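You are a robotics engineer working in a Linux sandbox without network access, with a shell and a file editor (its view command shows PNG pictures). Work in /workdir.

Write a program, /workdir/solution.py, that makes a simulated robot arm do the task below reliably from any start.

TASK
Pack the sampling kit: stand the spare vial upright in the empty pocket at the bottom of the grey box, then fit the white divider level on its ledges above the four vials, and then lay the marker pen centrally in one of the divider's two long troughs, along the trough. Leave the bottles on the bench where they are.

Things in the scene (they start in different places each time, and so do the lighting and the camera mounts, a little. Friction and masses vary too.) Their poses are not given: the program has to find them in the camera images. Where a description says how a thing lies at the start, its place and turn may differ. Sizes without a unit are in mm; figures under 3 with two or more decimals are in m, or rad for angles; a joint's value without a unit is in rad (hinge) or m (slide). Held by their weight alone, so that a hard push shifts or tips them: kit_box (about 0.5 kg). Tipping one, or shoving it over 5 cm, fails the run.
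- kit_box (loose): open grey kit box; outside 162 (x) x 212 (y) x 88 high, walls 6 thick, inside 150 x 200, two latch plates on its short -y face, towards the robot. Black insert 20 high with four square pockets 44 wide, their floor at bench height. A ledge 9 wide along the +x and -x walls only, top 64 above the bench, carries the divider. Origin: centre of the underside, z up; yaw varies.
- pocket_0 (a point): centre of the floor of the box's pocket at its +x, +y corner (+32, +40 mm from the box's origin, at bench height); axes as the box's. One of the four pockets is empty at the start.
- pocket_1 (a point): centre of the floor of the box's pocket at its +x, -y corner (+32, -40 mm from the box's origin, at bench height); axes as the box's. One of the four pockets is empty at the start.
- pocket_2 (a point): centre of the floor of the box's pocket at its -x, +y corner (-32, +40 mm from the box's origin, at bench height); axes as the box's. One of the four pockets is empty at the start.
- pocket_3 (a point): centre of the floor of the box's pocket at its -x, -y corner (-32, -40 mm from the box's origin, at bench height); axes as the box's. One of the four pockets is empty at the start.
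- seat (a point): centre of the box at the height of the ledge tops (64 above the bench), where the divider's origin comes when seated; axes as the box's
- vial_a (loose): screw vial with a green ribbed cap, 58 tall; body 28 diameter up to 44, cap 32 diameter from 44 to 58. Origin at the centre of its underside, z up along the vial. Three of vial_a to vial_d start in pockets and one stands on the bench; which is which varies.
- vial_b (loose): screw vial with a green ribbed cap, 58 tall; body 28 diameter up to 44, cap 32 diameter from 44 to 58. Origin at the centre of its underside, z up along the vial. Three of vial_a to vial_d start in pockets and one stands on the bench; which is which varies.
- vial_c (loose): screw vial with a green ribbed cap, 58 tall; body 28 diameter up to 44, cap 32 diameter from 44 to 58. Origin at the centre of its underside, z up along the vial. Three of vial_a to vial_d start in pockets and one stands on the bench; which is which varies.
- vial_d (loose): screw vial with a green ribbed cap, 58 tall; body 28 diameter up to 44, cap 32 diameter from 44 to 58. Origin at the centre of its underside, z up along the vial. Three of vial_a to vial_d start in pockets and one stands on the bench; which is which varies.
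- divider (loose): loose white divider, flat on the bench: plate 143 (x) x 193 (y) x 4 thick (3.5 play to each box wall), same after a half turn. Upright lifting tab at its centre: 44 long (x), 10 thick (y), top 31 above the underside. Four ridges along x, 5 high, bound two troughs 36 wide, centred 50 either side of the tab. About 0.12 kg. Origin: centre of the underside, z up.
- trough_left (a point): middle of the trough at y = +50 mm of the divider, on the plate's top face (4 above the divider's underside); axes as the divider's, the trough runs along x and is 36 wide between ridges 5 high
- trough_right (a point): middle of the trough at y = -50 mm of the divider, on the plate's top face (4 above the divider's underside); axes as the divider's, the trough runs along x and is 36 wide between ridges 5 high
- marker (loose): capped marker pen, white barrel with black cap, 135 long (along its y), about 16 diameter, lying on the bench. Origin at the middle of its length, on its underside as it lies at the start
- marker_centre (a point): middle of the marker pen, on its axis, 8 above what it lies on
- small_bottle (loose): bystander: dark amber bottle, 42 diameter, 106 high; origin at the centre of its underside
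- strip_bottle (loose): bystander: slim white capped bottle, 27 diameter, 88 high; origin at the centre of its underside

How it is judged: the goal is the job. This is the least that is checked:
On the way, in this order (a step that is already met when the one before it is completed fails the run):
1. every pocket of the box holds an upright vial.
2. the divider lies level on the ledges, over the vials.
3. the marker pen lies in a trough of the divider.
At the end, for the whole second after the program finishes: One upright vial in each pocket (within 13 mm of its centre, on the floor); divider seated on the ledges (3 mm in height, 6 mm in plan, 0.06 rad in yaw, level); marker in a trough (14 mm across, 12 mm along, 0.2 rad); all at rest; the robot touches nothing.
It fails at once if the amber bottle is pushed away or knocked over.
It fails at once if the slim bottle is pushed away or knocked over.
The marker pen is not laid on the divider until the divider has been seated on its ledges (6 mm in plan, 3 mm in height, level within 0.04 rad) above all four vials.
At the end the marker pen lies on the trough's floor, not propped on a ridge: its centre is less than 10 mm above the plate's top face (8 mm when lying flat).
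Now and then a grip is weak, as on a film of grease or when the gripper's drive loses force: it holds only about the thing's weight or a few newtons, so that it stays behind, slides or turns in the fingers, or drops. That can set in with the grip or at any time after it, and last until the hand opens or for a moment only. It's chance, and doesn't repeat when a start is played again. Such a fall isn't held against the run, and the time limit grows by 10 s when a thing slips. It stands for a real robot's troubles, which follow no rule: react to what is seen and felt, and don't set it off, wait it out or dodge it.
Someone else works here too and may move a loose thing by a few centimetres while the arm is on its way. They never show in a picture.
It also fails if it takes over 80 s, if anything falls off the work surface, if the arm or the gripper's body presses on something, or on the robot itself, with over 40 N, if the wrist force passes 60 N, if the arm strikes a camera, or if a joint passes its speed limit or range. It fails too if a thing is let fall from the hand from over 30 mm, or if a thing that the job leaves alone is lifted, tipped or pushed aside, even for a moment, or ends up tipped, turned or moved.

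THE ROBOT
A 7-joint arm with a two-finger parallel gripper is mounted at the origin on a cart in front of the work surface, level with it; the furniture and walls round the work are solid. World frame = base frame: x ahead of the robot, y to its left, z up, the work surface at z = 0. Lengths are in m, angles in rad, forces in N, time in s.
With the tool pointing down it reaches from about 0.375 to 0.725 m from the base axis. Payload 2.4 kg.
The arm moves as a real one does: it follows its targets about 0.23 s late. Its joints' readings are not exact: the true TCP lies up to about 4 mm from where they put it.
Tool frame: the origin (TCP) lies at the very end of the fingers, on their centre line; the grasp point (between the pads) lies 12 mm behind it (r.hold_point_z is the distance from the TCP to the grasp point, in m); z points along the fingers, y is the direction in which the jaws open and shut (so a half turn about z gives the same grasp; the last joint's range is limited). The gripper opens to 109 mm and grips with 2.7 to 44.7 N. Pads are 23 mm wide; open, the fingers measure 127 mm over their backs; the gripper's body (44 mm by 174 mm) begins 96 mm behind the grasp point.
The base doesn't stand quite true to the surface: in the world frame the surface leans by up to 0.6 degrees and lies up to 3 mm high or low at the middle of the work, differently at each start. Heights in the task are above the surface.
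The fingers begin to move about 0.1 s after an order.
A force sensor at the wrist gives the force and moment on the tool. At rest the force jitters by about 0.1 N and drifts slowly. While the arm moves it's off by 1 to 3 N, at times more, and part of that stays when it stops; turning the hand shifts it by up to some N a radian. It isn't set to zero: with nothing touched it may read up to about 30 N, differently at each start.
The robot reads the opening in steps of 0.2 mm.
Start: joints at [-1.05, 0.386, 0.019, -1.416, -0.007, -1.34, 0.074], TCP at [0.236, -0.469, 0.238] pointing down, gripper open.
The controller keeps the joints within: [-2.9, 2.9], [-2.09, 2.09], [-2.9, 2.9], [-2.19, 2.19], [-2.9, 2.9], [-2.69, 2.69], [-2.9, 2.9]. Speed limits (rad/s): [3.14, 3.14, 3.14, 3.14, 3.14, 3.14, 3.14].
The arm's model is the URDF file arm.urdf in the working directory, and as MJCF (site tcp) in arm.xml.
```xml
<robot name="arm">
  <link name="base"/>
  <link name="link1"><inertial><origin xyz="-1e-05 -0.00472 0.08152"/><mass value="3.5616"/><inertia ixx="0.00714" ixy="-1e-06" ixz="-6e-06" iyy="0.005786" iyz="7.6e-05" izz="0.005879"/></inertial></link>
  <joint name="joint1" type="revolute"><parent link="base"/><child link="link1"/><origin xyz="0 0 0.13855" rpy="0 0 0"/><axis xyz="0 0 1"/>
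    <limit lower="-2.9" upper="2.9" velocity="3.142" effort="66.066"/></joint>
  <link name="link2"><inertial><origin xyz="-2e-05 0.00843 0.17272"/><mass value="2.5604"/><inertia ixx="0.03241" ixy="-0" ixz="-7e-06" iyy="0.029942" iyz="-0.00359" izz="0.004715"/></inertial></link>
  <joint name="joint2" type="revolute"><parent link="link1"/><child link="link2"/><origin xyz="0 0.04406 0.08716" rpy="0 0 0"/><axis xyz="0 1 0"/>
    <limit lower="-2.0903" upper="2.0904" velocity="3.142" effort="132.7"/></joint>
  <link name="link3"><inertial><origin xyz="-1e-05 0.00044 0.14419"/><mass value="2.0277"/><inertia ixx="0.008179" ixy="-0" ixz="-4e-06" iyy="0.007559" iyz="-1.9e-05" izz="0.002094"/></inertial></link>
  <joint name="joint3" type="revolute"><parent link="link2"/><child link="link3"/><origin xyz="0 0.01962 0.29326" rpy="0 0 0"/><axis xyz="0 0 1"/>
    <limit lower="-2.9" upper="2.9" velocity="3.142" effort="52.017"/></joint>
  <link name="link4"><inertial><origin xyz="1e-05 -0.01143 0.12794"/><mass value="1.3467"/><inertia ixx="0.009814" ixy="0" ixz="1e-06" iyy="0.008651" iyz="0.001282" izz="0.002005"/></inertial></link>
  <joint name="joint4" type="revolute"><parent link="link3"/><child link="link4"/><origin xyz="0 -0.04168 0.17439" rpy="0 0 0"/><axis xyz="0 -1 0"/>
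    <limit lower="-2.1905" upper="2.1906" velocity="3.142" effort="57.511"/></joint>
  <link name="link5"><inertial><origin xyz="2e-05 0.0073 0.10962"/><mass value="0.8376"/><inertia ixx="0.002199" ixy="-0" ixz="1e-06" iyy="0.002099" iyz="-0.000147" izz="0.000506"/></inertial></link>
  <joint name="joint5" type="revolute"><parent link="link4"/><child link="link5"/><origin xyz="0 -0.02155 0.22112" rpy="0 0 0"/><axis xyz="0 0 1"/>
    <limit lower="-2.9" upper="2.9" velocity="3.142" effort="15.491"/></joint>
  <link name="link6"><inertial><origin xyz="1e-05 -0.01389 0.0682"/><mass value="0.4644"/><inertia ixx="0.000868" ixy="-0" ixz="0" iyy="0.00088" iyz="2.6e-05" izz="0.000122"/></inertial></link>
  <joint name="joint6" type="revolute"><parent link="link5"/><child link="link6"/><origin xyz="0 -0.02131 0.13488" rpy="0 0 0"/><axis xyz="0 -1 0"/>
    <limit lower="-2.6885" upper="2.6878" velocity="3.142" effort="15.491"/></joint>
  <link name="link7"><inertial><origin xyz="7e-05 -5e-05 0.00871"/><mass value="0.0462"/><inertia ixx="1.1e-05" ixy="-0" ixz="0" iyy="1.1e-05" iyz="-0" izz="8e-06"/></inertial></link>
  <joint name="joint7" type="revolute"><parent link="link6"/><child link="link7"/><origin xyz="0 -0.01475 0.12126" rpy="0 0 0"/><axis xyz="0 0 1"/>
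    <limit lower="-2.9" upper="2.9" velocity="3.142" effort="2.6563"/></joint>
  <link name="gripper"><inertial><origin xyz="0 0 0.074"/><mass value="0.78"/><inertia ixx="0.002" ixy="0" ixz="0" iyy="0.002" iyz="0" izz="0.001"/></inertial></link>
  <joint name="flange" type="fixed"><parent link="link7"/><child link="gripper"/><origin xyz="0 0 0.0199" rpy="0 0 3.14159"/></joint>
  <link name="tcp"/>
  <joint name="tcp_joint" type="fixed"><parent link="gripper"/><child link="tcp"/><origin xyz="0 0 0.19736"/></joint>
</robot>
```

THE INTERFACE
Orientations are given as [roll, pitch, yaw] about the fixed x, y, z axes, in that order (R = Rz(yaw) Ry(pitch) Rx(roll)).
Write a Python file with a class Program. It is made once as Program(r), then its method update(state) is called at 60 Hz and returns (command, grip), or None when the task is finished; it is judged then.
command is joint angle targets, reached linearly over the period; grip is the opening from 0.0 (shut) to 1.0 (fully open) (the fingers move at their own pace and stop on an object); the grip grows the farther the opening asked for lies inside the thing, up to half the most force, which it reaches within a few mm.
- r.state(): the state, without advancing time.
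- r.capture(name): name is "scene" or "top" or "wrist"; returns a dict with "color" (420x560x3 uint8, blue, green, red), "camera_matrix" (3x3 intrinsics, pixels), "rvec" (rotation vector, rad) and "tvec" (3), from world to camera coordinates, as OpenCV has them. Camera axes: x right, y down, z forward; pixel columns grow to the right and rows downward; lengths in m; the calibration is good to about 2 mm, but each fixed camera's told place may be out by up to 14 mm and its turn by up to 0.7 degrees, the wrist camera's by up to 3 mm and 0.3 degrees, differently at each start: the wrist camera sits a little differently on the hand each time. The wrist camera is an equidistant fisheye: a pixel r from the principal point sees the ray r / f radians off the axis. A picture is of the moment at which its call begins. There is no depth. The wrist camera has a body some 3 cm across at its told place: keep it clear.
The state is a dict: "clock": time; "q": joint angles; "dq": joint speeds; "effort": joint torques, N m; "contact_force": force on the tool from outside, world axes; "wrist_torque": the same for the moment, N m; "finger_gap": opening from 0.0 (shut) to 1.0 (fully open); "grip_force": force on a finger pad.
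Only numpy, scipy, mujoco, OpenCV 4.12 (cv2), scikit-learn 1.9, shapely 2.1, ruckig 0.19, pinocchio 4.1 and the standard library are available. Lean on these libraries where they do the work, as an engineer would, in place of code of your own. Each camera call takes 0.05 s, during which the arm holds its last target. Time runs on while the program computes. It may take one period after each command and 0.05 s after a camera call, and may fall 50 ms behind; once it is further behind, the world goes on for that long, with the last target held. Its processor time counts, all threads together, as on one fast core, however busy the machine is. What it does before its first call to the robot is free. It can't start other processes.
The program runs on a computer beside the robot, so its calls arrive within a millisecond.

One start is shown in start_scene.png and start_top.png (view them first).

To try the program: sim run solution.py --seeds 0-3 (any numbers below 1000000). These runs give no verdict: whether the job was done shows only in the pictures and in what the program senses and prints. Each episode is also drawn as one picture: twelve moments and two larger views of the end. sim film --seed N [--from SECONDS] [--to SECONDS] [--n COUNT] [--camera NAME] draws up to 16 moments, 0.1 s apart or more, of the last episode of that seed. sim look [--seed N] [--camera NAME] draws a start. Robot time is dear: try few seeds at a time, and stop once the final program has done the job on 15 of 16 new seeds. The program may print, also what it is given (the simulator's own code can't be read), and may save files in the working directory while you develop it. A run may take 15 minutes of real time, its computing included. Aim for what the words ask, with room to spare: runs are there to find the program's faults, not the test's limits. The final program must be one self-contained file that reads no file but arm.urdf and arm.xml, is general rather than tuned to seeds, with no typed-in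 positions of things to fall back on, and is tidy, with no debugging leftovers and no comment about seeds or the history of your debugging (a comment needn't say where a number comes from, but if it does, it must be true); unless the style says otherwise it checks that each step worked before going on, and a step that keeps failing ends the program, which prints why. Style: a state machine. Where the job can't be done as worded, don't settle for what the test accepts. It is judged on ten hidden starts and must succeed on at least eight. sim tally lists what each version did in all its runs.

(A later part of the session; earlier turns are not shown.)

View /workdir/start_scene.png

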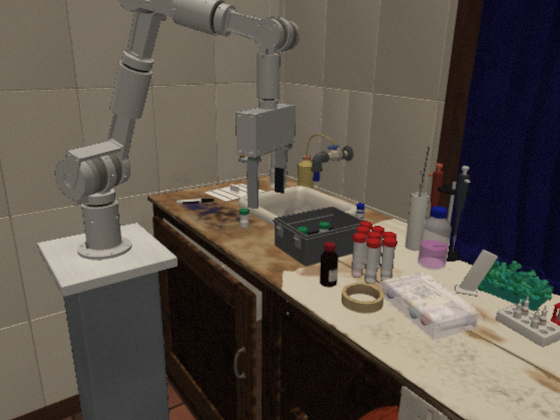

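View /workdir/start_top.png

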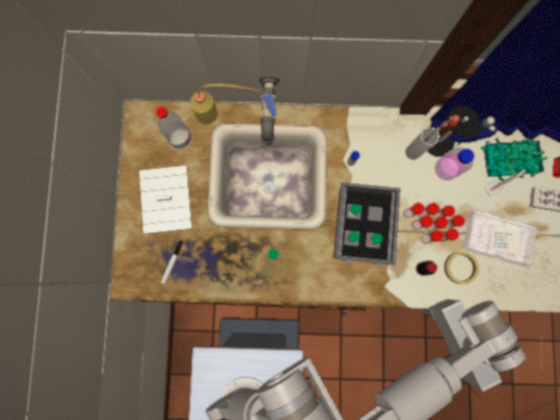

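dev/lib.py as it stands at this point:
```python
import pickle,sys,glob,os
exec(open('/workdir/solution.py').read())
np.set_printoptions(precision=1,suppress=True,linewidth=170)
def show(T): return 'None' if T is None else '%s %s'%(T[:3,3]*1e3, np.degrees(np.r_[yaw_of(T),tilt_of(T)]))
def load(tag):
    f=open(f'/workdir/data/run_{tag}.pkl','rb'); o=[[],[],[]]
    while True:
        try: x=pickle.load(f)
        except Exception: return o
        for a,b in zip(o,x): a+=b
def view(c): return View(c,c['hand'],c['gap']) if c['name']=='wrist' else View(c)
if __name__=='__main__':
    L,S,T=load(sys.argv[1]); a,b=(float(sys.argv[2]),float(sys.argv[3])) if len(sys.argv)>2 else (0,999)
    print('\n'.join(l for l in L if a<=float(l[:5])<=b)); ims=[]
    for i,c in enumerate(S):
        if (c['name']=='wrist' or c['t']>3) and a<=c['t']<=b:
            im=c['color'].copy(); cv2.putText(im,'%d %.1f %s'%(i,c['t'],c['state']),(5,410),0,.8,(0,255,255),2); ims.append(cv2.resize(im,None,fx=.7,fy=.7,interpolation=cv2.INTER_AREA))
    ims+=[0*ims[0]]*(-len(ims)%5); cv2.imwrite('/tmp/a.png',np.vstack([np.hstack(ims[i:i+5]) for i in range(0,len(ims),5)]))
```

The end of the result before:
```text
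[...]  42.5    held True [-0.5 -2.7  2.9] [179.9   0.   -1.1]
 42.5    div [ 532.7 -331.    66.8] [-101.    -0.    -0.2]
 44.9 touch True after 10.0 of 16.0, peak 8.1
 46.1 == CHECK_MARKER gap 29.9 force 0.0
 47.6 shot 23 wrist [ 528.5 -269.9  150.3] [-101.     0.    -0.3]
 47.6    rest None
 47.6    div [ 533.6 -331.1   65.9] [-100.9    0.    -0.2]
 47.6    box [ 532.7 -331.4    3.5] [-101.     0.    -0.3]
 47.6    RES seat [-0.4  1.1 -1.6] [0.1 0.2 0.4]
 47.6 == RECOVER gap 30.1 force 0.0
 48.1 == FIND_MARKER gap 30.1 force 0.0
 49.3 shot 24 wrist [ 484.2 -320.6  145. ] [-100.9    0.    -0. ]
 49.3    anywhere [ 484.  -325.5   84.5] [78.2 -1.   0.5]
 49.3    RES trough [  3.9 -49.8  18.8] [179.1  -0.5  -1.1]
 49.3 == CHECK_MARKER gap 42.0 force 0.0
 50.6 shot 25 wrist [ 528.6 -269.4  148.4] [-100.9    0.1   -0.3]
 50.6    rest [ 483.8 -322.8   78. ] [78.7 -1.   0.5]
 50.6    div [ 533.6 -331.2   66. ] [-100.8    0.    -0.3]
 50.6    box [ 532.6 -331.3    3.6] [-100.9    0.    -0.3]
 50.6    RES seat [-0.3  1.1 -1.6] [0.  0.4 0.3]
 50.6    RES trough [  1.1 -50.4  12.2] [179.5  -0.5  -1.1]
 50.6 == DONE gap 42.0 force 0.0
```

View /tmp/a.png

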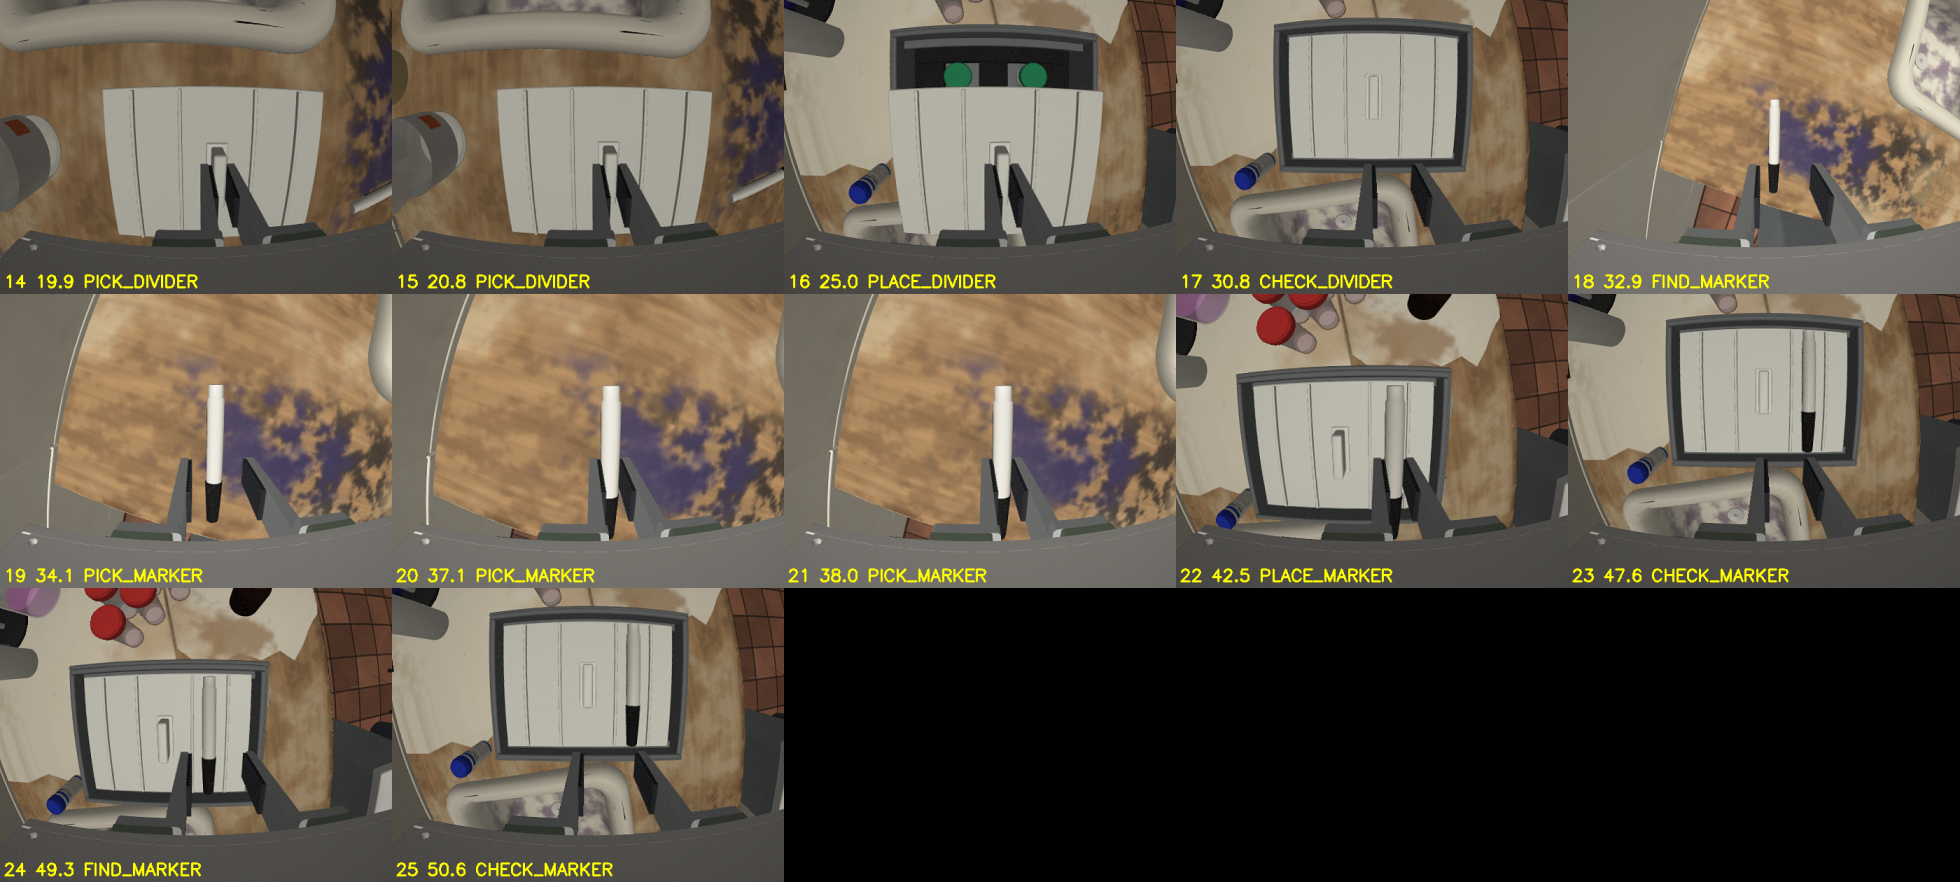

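```bash
cd /workdir; python3 - <<'E'
import sys; sys.path.insert(0,'/workdir/dev')
from lib import *
L,S,T=load('4.229')
print('dips',[('%.2f'%t[0],round(t[3],1)) for t in T if t[5] and t[3]<20])
for t in T:
    if (19.9<t[0]<20.9 or 25.8<t[0]<30.2 or 43<t[0]<46.4) and round(t[0]*60)%6==0: print('%.2f'%t[0],t[1],'%.1f %.1f'%t[2:4],t[4])
ims=[]
for i in (19,22,23):
    v=view(S[i]); g=S[i]['pose'] if i!=22 else v.hand@S[i]['held']; P,sh=v.fit(marker_shape,g,LYING_FLAT); print(show(P),sh)
    im=cv2.resize(v.colour,None,fx=4,fy=4,interpolation=cv2.INTER_CUBIC)
    for p in v.project(apply(P,marker_shape(apply(inv(P),v.eye))[0])): cv2.circle(im,tuple((p*4+1.5).round().astype(int).tolist()),1,(0,0,255),-1)
    ims.append(im[120:1440,1050:1550])
cv2.imwrite('/tmp/a.png',np.hstack(ims))
E
```

View /tmp/a.png

```text
dips [('20.01', 15.1), ('20.02', 13.6), ('20.04', 12.9), ('20.06', 12.6), ('20.07', 12.4), ('20.09', 12.3), ('20.11', 12.3), ('20.12', 12.3), ('20.14', 12.3), ('20.16', 12.3), ('20.18', 12.3), ('20.19', 12.3), ('20.21', 12.3), ('20.23', 12.3), ('20.24', 12.3), ('20.26', 12.3), ('20.27', 12.3), ('20.29', 12.3), ('20.31', 12.3), ('20.32', 12.3), ('20.34', 12.3), ('20.36', 12.3), ('20.38', 12.3), ('20.39', 12.3), ('20.41', 12.3), ('20.43', 12.3)]
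19.91 [0.4 0.3 0.9] 10.0 22.4 [590.7 243.2  17.3]
20.01 [0.3 0.5 0.8] 10.0 15.1 [590.8 243.2  17.2]
20.09 [0.6 0.5 0.9] 10.0 12.3 [590.7 243.2  17.3]
20.11 [0.8 0.4 0.9] 10.0 12.3 [590.8 243.3  17.3]
20.19 [1.1 0.4 0.6] 10.0 12.3 [590.7 243.1  17.2]
20.21 [1.  0.5 0.3] 10.0 12.3 [590.6 243.   17.2]
20.29 [1.1 0.1 0. ] 10.0 12.3 [589.6 242.4  17.3]
20.31 [ 1.1  0.4 -0.8] 10.0 12.3 [589.2 242.2  17.3]
20.39 [ 0.3 -0.3 -1.5] 10.0 12.3 [587.4 241.3  20.1]
20.41 [ 0.2  0.1 -1.6] 10.0 12.3 [587.4 241.3  21.3]
20.49 [-0.  -0.2 -1.9] 10.0 22.3 [588.5 241.8  28.7]
20.51 [ 0.3 -0.2 -1.8] 10.0 22.3 [588.8 242.   30.3]
20.59 [ 1.2 -0.2 -1.4] 10.0 22.3 [589.9 242.4  37.6]
20.61 [ 0.9 -0.  -1.4] 10.0 22.3 [589.9 242.5  38.8]
20.69 [ 1.  -0.1 -1.3] 10.0 22.3 [590.3 242.7  42.9]
20.71 [ 0.7  0.  -1.8] 10.0 22.3 [590.3 242.7  43.5]
20.79 [ 0.5 -0.3 -1.5] 10.0 22.3 [590.3 242.7  45.2]
20.81 [ 0.3 -0.1 -1.6] 10.0 22.3 [590.3 242.7  45.5]
25.81 [ 0.9 -0.6 -1.4] 10.0 22.2 [ 534.9 -321.7  128.5]
25.89 [ 0.8 -0.5 -1.6] 10.0 22.2 [ 532.6 -328.8  126.7]
25.91 [ 0.1 -2.  -1.2] 10.0 22.2 [ 532.1 -330.   126.1]
25.99 [ 0.6 -0.6 -1.5] 10.0 22.2 [ 532.7 -331.7  123.4]
26.01 [ 0.8 -0.6 -1.2] 10.0 22.2 [ 533.2 -332.   122.9]
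26.09 [ 1.5 -1.1 -1.5] 10.0 22.2 [ 534.8 -332.9  119.8]
26.11 [ 1.4 -0.8 -1.3] 10.0 22.2 [ 534.6 -332.7  119.2]
26.19 [ 0.5 -0.5 -2.1] 10.0 22.2 [ 533.2 -331.5  116.9]
26.21 [ 0.  -0.3 -2. ] 10.0 22.2 [ 532.9 -331.3  116.6]
26.29 [ 0.9 -0.4 -2. ] 10.0 22.2 [ 533.5 -330.9  115.7]
26.31 [ 1.  -0.7 -1.9] 10.0 22.2 [ 533.6 -330.7  115.5]
26.39 [ 1.  -0.6 -1.4] 10.0 22.2 [ 534.  -329.9  115.1]
26.41 [ 0.9 -0.6 -1.8] 10.0 22.2 [ 534.2 -329.7  115.1]
26.49 [ 1.  -0.5 -1.4] 10.0 22.2 [ 534.5 -329.2  114.8]
26.51 [ 0.7 -0.9 -1.5] 10.0 22.2 [ 534.4 -329.3  114.7]
26.59 [ 0.7 -0.4 -1.4] 10.0 22.2 [ 534.4 -329.4  114.1]
26.61 [ 0.9 -0.5 -1.4] 10.0 22.2 [ 534.3 -329.5  113.9]
26.69 [ 0.8 -0.2 -1.6] 10.0 22.2 [ 534.  -329.9  112.8]
26.71 [ 0.9 -0.5 -1.8] 10.0 22.2 [ 533.9 -329.9  112.5]
26.79 [ 0.6 -0.4 -1.8] 10.0 22.2 [ 533.7 -330.3  111.3]
26.81 [ 0.7 -0.7 -1.7] 10.0 22.2 [ 533.7 -330.4  111.1]
26.89 [ 0.8 -0.2 -1.6] 10.0 22.2 [ 533.5 -330.6  109.7]
26.91 [ 0.8 -0.3 -1.8] 10.0 22.2 [ 533.5 -330.6  109.5]
26.99 [ 0.6 -0.4 -1.7] 10.0 22.2 [ 533.4 -330.8  108.2]
27.01 [ 0.9 -0.7 -1.4] 10.0 22.2 [ 533.3 -330.8  107.9]
27.09 [ 1.1 -0.5 -1.7] 10.0 22.2 [ 533.3 -330.9  106.6]
27.11 [ 1.2 -0.3 -1.7] 10.0 22.2 [ 533.3 -330.9  106.3]
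27.19 [ 0.7 -0.4 -1.3] 10.0 22.2 [ 533.3 -331.   105. ]
27.21 [ 0.6 -0.4 -1.6] 10.0 22.2 [ 533.3 -331.   104.7]
27.29 [ 1.1 -0.3 -1.8] 10.0 22.2 [ 533.3 -330.9  103.6]
27.31 [ 1.  -0.4 -1.9] 10.0 22.2 [ 533.2 -331.   103.5]
27.39 [ 0.9 -0.3 -1.9] 10.0 22.2 [ 533.3 -331.   103. ]
27.41 [ 0.9 -0.6 -1.4] 10.0 22.2 [ 533.3 -331.   102.9]
27.49 [ 1.2 -0.2 -1.5] 10.0 22.2 [ 533.3 -331.   102.7]
27.51 [ 1.3 -0.1 -1.4] 10.0 22.2 [ 533.3 -331.   102.7]
27.59 [ 1.  -0.2 -1.4] 10.0 22.2 [ 533.3 -331.   102.5]
27.61 [ 0.9 -0.4 -1.4] 10.0 22.2 [ 533.3 -331.1  102.5]
27.69 [ 1.  -0.4 -1.6] 10.0 22.2 [ 533.4 -331.1  101.2]
27.71 [ 0.7 -0.3 -1. ] 10.0 22.2 [ 533.4 -331.1  100.8]
27.79 [ 0.9 -0.2 -1.4] 10.0 22.2 [ 533.4 -331.1   97.7]
27.81 [ 1.2 -0.3 -1.3] 10.0 22.2 [ 533.3 -331.1   97. ]
27.89 [ 1.  -0.5 -1.7] 10.0 22.2 [ 533.3 -331.    93.6]
27.91 [ 1.2 -0.7 -1.8] 10.0 22.2 [ 533.2 -331.    93. ]
27.99 [ 0.8 -0.4 -1.7] 10.0 22.2 [ 533.2 -331.    91.2]
28.01 [ 0.8 -0.7 -1.7] 10.0 22.2 [ 533.3 -331.    90.9]
28.09 [ 0.9 -0.3 -1.7] 10.0 22.2 [ 533.3 -331.    90.2]
28.11 [ 0.8 -0.5 -1.7] 10.0 22.2 [ 533.3 -331.1   90.1]
28.19 [ 0.6 -0.5 -1.3] 10.0 22.2 [ 533.4 -331.1   89.8]
28.21 [ 1.  -0.1 -1.6] 10.0 22.2 [ 533.4 -331.    89.8]
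28.29 [ 0.8 -0.2 -1.3] 10.0 22.2 [ 533.4 -331.1   89.3]
28.31 [ 0.8 -0.5 -1.5] 10.0 22.2 [ 533.4 -331.1   89.2]
28.39 [ 0.8 -0.4 -1.5] 10.0 22.2 [ 533.4 -331.    88.4]
28.41 [ 0.9 -0.5 -1.3] 10.0 22.2 [ 533.4 -331.1   88.2]
28.49 [ 1.  -0.6 -1.6] 10.0 22.2 [ 533.4 -331.    87.3]
28.51 [ 0.8 -0.5 -1.5] 10.0 22.2 [ 533.3 -331.1   87.1]
28.59 [ 0.9 -0.5 -1.7] 10.0 22.2 [ 533.4 -331.1   86.2]
28.61 [ 0.9 -0.5 -1.7] 10.0 22.2 [ 533.4 -331.    85.9]
28.69 [ 1.1 -0.5 -0.7] 10.0 22.2 [ 533.4 -331.1   85. ]
28.71 [ 1.1 -0.4 -0.6] 10.0 22.2 [ 533.4 -331.1   84.8]
28.79 [ 1.3 -0.5  0.8] 10.0 22.3 [ 533.5 -331.2   84.2]
28.81 [ 1.3 -0.5  1.3] 10.0 22.3 [ 533.5 -331.3   84. ]
28.89 [ 0.5 -0.1  5.2] 10.0 22.4 [ 533.6 -331.3   83.7]
28.91 [0.1 0.2 5.5] 10.0 22.4 [ 533.6 -331.3   83.7]
28.99 [0.2 0.1 5.8] 10.0 22.4 [ 533.6 -331.3   83.7]
29.01 [0.3 0.5 5.8] 10.0 22.4 [ 533.6 -331.3   83.7]
29.09 [ 0.6 -0.2  5.2] 10.0 22.4 [ 533.6 -331.3   83.7]
29.11 [ 0.7 -0.4  5.5] 10.0 22.4 [ 533.6 -331.3   83.7]
29.19 [ 1.  -0.6  5.1] 10.0 22.4 [ 533.6 -331.3   83.7]
29.21 [ 0.9 -0.8  0.3] 10.3 0.0 [ 533.6 -331.3   83.6]
29.29 [ 1.  -0.8  0.2] 18.9 0.0 [ 533.4 -331.2   83.4]
29.31 [ 0.8 -0.4 -0.1] 21.3 0.0 [ 533.3 -331.2   83.4]
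29.39 [ 0.8 -0.3 -0.5] 28.3 0.0 [ 533.2 -331.1   83.4]
29.41 [ 0.8 -0.6  0.1] 28.9 0.0 [ 533.1 -331.1   83.4]
29.49 [ 0.8 -0.1 -0. ] 29.9 0.0 [ 533.  -331.    83.4]
29.51 [ 0.7 -0.1  0.1] 29.9 0.0 [ 533.  -331.    83.4]
29.59 [ 0.7 -0.3  0.2] 30.1 0.0 [ 533.  -331.    83.4]
29.61 [ 1.1 -0.3 -0. ] 30.1 0.0 [ 533.  -331.    83.4]
29.69 [ 1.  -0.5 -0.1] 30.1 0.0 [ 532.9 -330.9   83.4]
29.71 [ 1.1 -0.4 -0.2] 30.1 0.0 [ 532.8 -330.9   83.4]
29.79 [ 0.7  0.  -0.9] 30.1 0.0 [ 531.9 -330.4   83.9]
29.81 [ 0.8  0.2 -0.8] 30.1 0.0 [ 531.8 -330.2   84.4]
29.89 [ 1.1 -0.2 -1.1] 30.1 0.0 [ 531.8 -330.4   91.4]
29.91 [ 1.3 -0.2 -1.3] 30.1 0.0 [ 532.  -330.5   93.5]
29.99 [ 1.1  0.3 -0.6] 30.1 0.0 [ 532.7 -330.9  105.9]
30.01 [ 1.2 -0.4 -0.3] 30.1 0.0 [ 532.9 -331.   108.5]
30.09 [ 1.4 -1.   0.5] 30.1 0.0 [ 533.  -330.3  120.4]
30.11 [ 0.6 -0.9  0.6] 30.1 0.0 [ 532.5 -329.7  122.5]
30.19 [ 0.2 -2.   0.8] 30.1 0.0 [ 530.9 -323.4  132. ]
43.01 [ 0.8 -0.3  0.1] 15.0 22.3 [ 487.3 -321.5  115.2]
43.09 [ 1.  -0.5  0.2] 15.0 22.3 [ 486.6 -321.8  108.3]
43.11 [ 0.8  0.  -0.1] 15.0 22.3 [ 486.5 -321.8  106.9]
43.19 [ 0.8  0.1 -0.1] 15.0 22.3 [ 485.7 -321.9   99.5]
43.21 [ 0.9 -0.4 -0.2] 15.0 22.3 [ 485.7 -321.9   98.1]
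43.29 [ 0.8 -1.  -0.1] 15.0 22.3 [ 485.7 -322.1   91.9]
43.31 [ 1.  -1.2 -0.1] 15.0 22.3 [ 485.7 -322.2   90.9]
43.39 [ 0.9 -0.4 -0.8] 15.0 22.3 [ 485.7 -322.4   87.2]
43.41 [ 0.7 -0.2 -0.7] 15.0 22.3 [ 485.8 -322.4   86.7]
43.49 [ 0.9 -0.3 -0.3] 15.0 22.3 [ 485.9 -322.4   85.1]
43.51 [ 0.8 -0.3 -0.3] 15.0 22.3 [ 485.9 -322.4   84.9]
43.59 [ 0.7 -0.2 -0.4] 15.0 22.3 [ 486.1 -322.4   84.3]
43.61 [ 0.7 -0.6 -0.1] 15.0 22.3 [ 486.1 -322.4   84.2]
43.69 [ 0.9 -0.3 -0. ] 15.0 22.3 [ 486.1 -322.4   84. ]
43.71 [ 1.  -0.4 -0.2] 15.0 22.3 [ 486.1 -322.4   83.9]
43.79 [ 0.8 -0.4 -0. ] 15.0 22.3 [ 486.2 -322.4   83.3]
43.81 [ 0.7 -0.6  0. ] 15.0 22.3 [ 486.1 -322.4   83.2]
43.89 [ 0.6 -0.3 -0. ] 15.0 22.3 [ 486.1 -322.4   82.4]
43.91 [ 1.  -0.5 -0.1] 15.0 22.3 [ 486.1 -322.3   82.2]
43.99 [ 0.7 -0.8  0. ] 15.0 22.3 [ 486.1 -322.3   81.2]
44.01 [ 0.9 -0.6 -0.1] 15.0 22.3 [ 486.1 -322.3   81. ]
44.09 [ 0.9 -0.4 -0.3] 15.0 22.3 [ 486.1 -322.3   80. ]
44.11 [ 0.9 -0.6 -0.2] 15.0 22.3 [ 486.1 -322.3   79.8]
44.19 [ 1.2 -0.3 -0.3] 15.0 22.3 [ 486.1 -322.4   78.9]
44.21 [ 0.8 -0.4 -0.3] 15.0 22.3 [ 486.1 -322.3   78.7]
44.29 [ 1.  -0.3 -0.1] 15.0 22.3 [ 486.1 -322.3   77.7]
44.31 [ 1.  -0.2 -0.1] 15.0 22.3 [ 486.1 -322.3   77.5]
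44.39 [ 0.7 -0.4 -0.5] 15.0 22.3 [ 486.1 -322.3   76.5]
44.41 [ 0.6 -0.5 -0.4] 15.0 22.3 [ 486.1 -322.3   76.3]
44.49 [ 0.9 -0.4  0. ] 15.0 22.5 [ 486.1 -322.3   75.2]
44.51 [ 1.1 -0.3  0.1] 15.0 22.8 [ 486.  -322.3   75. ]
44.59 [ 1.  -0.2  0.8] 15.0 22.7 [ 485.9 -322.3   74. ]
44.61 [ 0.6 -0.4  1. ] 15.0 22.8 [ 485.9 -322.3   73.9]
44.69 [-0.4  0.4  4.5] 15.0 23.6 [ 485.8 -322.4   73.3]
44.71 [-0.6  0.7  5.6] 15.0 23.7 [ 485.9 -322.4   73.3]
44.79 [-1.3  1.1  7.7] 15.0 24.2 [ 485.8 -322.4   73.2]
44.81 [-1.2  1.2  7.8] 15.0 24.2 [ 485.8 -322.4   73.2]
44.89 [-1.2  0.9  7.7] 15.0 24.1 [ 485.8 -322.4   73.2]
44.91 [-0.7  0.9  7.6] 15.0 24.1 [ 485.8 -322.4   73.2]
44.99 [-0.5  0.5  7.1] 15.0 23.9 [ 485.8 -322.4   73.2]
45.01 [-0.4  0.4  7.1] 15.0 23.9 [ 485.8 -322.4   73.2]
45.09 [ 0.8 -0.6 -0.3] 17.2 0.2 [ 485.8 -322.3   72.9]
45.11 [-0.  -0.1  0. ] 17.4 0.3 [ 485.7 -322.3   73. ]
45.19 [ 0.6 -0.8  0.1] 18.0 0.3 [ 485.8 -322.3   72.9]
45.21 [ 0.4 -0.6  0.2] 18.0 0.2 [ 485.7 -322.3   72.9]
45.29 [ 0.2 -0.3 -0. ] 18.0 0.3 [ 485.7 -322.4   73. ]
45.31 [ 0.1 -0.3  0.1] 18.0 0.3 [ 485.7 -322.3   72.9]
45.39 [ 0.7 -0.6 -0.1] 18.0 0.1 [ 485.7 -322.3   72.9]
45.41 [ 0.9 -0.4  0.1] 18.0 0.0 [ 485.7 -322.3   73. ]
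45.49 [ 0.9 -0.8  0.1] 18.0 0.1 [ 485.7 -322.2   72.9]
45.51 [ 0.6 -0.7 -0.2] 18.0 0.1 [ 485.7 -322.2   73. ]
45.59 [ 1.  -0.5 -0.1] 18.0 0.0 [ 485.7 -322.1   73.4]
45.61 [ 0.7 -0.6 -0.2] 18.0 0.0 [ 485.6 -322.    73.5]
45.69 [ 0.5 -0.7  0.1] 18.0 0.0 [ 485.7 -322.1   74.5]
45.71 [ 0.6 -0.3  0.2] 18.0 0.0 [ 485.7 -322.1   74.6]
45.79 [ 0.7 -0.4  0.2] 18.0 0.0 [ 485.7 -322.1   75.3]
45.81 [ 0.8 -0.4  0.1] 18.0 0.0 [ 485.7 -322.1   75.4]
45.89 [ 0.8 -0.5  0. ] 18.5 0.0 [ 485.9 -322.3   75.9]
45.91 [ 1.1 -0.7  0.1] 19.7 0.0 [ 486.  -322.3   76. ]
45.99 [ 0.7 -0.3  0.1] 27.5 0.0 [ 486.1 -322.3   76.2]
46.01 [ 0.9 -0.2  0.1] 28.3 0.0 [ 486.1 -322.3   76.3]
46.09 [ 0.8 -0.5  0.1] 29.7 0.0 [ 486.1 -322.3   76.4]
46.11 [ 0.9 -0.4 -0. ] 29.9 0.0 [ 486.1 -322.3   76.4]
46.19 [ 0.8 -0.4  0. ] 30.1 0.0 [ 486.1 -322.3   76.5]
46.21 [ 1.  -0.2  0.2] 30.1 0.0 [ 486.1 -322.3   76.5]
46.29 [ 0.9 -0.4 -0.2] 30.1 0.0 [ 486.1 -322.3   76.7]
46.31 [ 1.  -0.4 -0.3] 30.1 0.0 [ 486.  -322.3   76.7]
46.39 [ 0.6 -0.2 -0.5] 30.1 0.0 [ 485.9 -322.2   78. ]
[370.7 254.6  12. ] [-160.4   -0.     0. ] 0.9705882352941176
[ 482.  -320.5  126.6] [78.2 -0.1 -0.2] 0.9655172413793104
[ 483.8 -322.5   76.8] [78.6  0.  -0.2] 0.7096774193548387
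```

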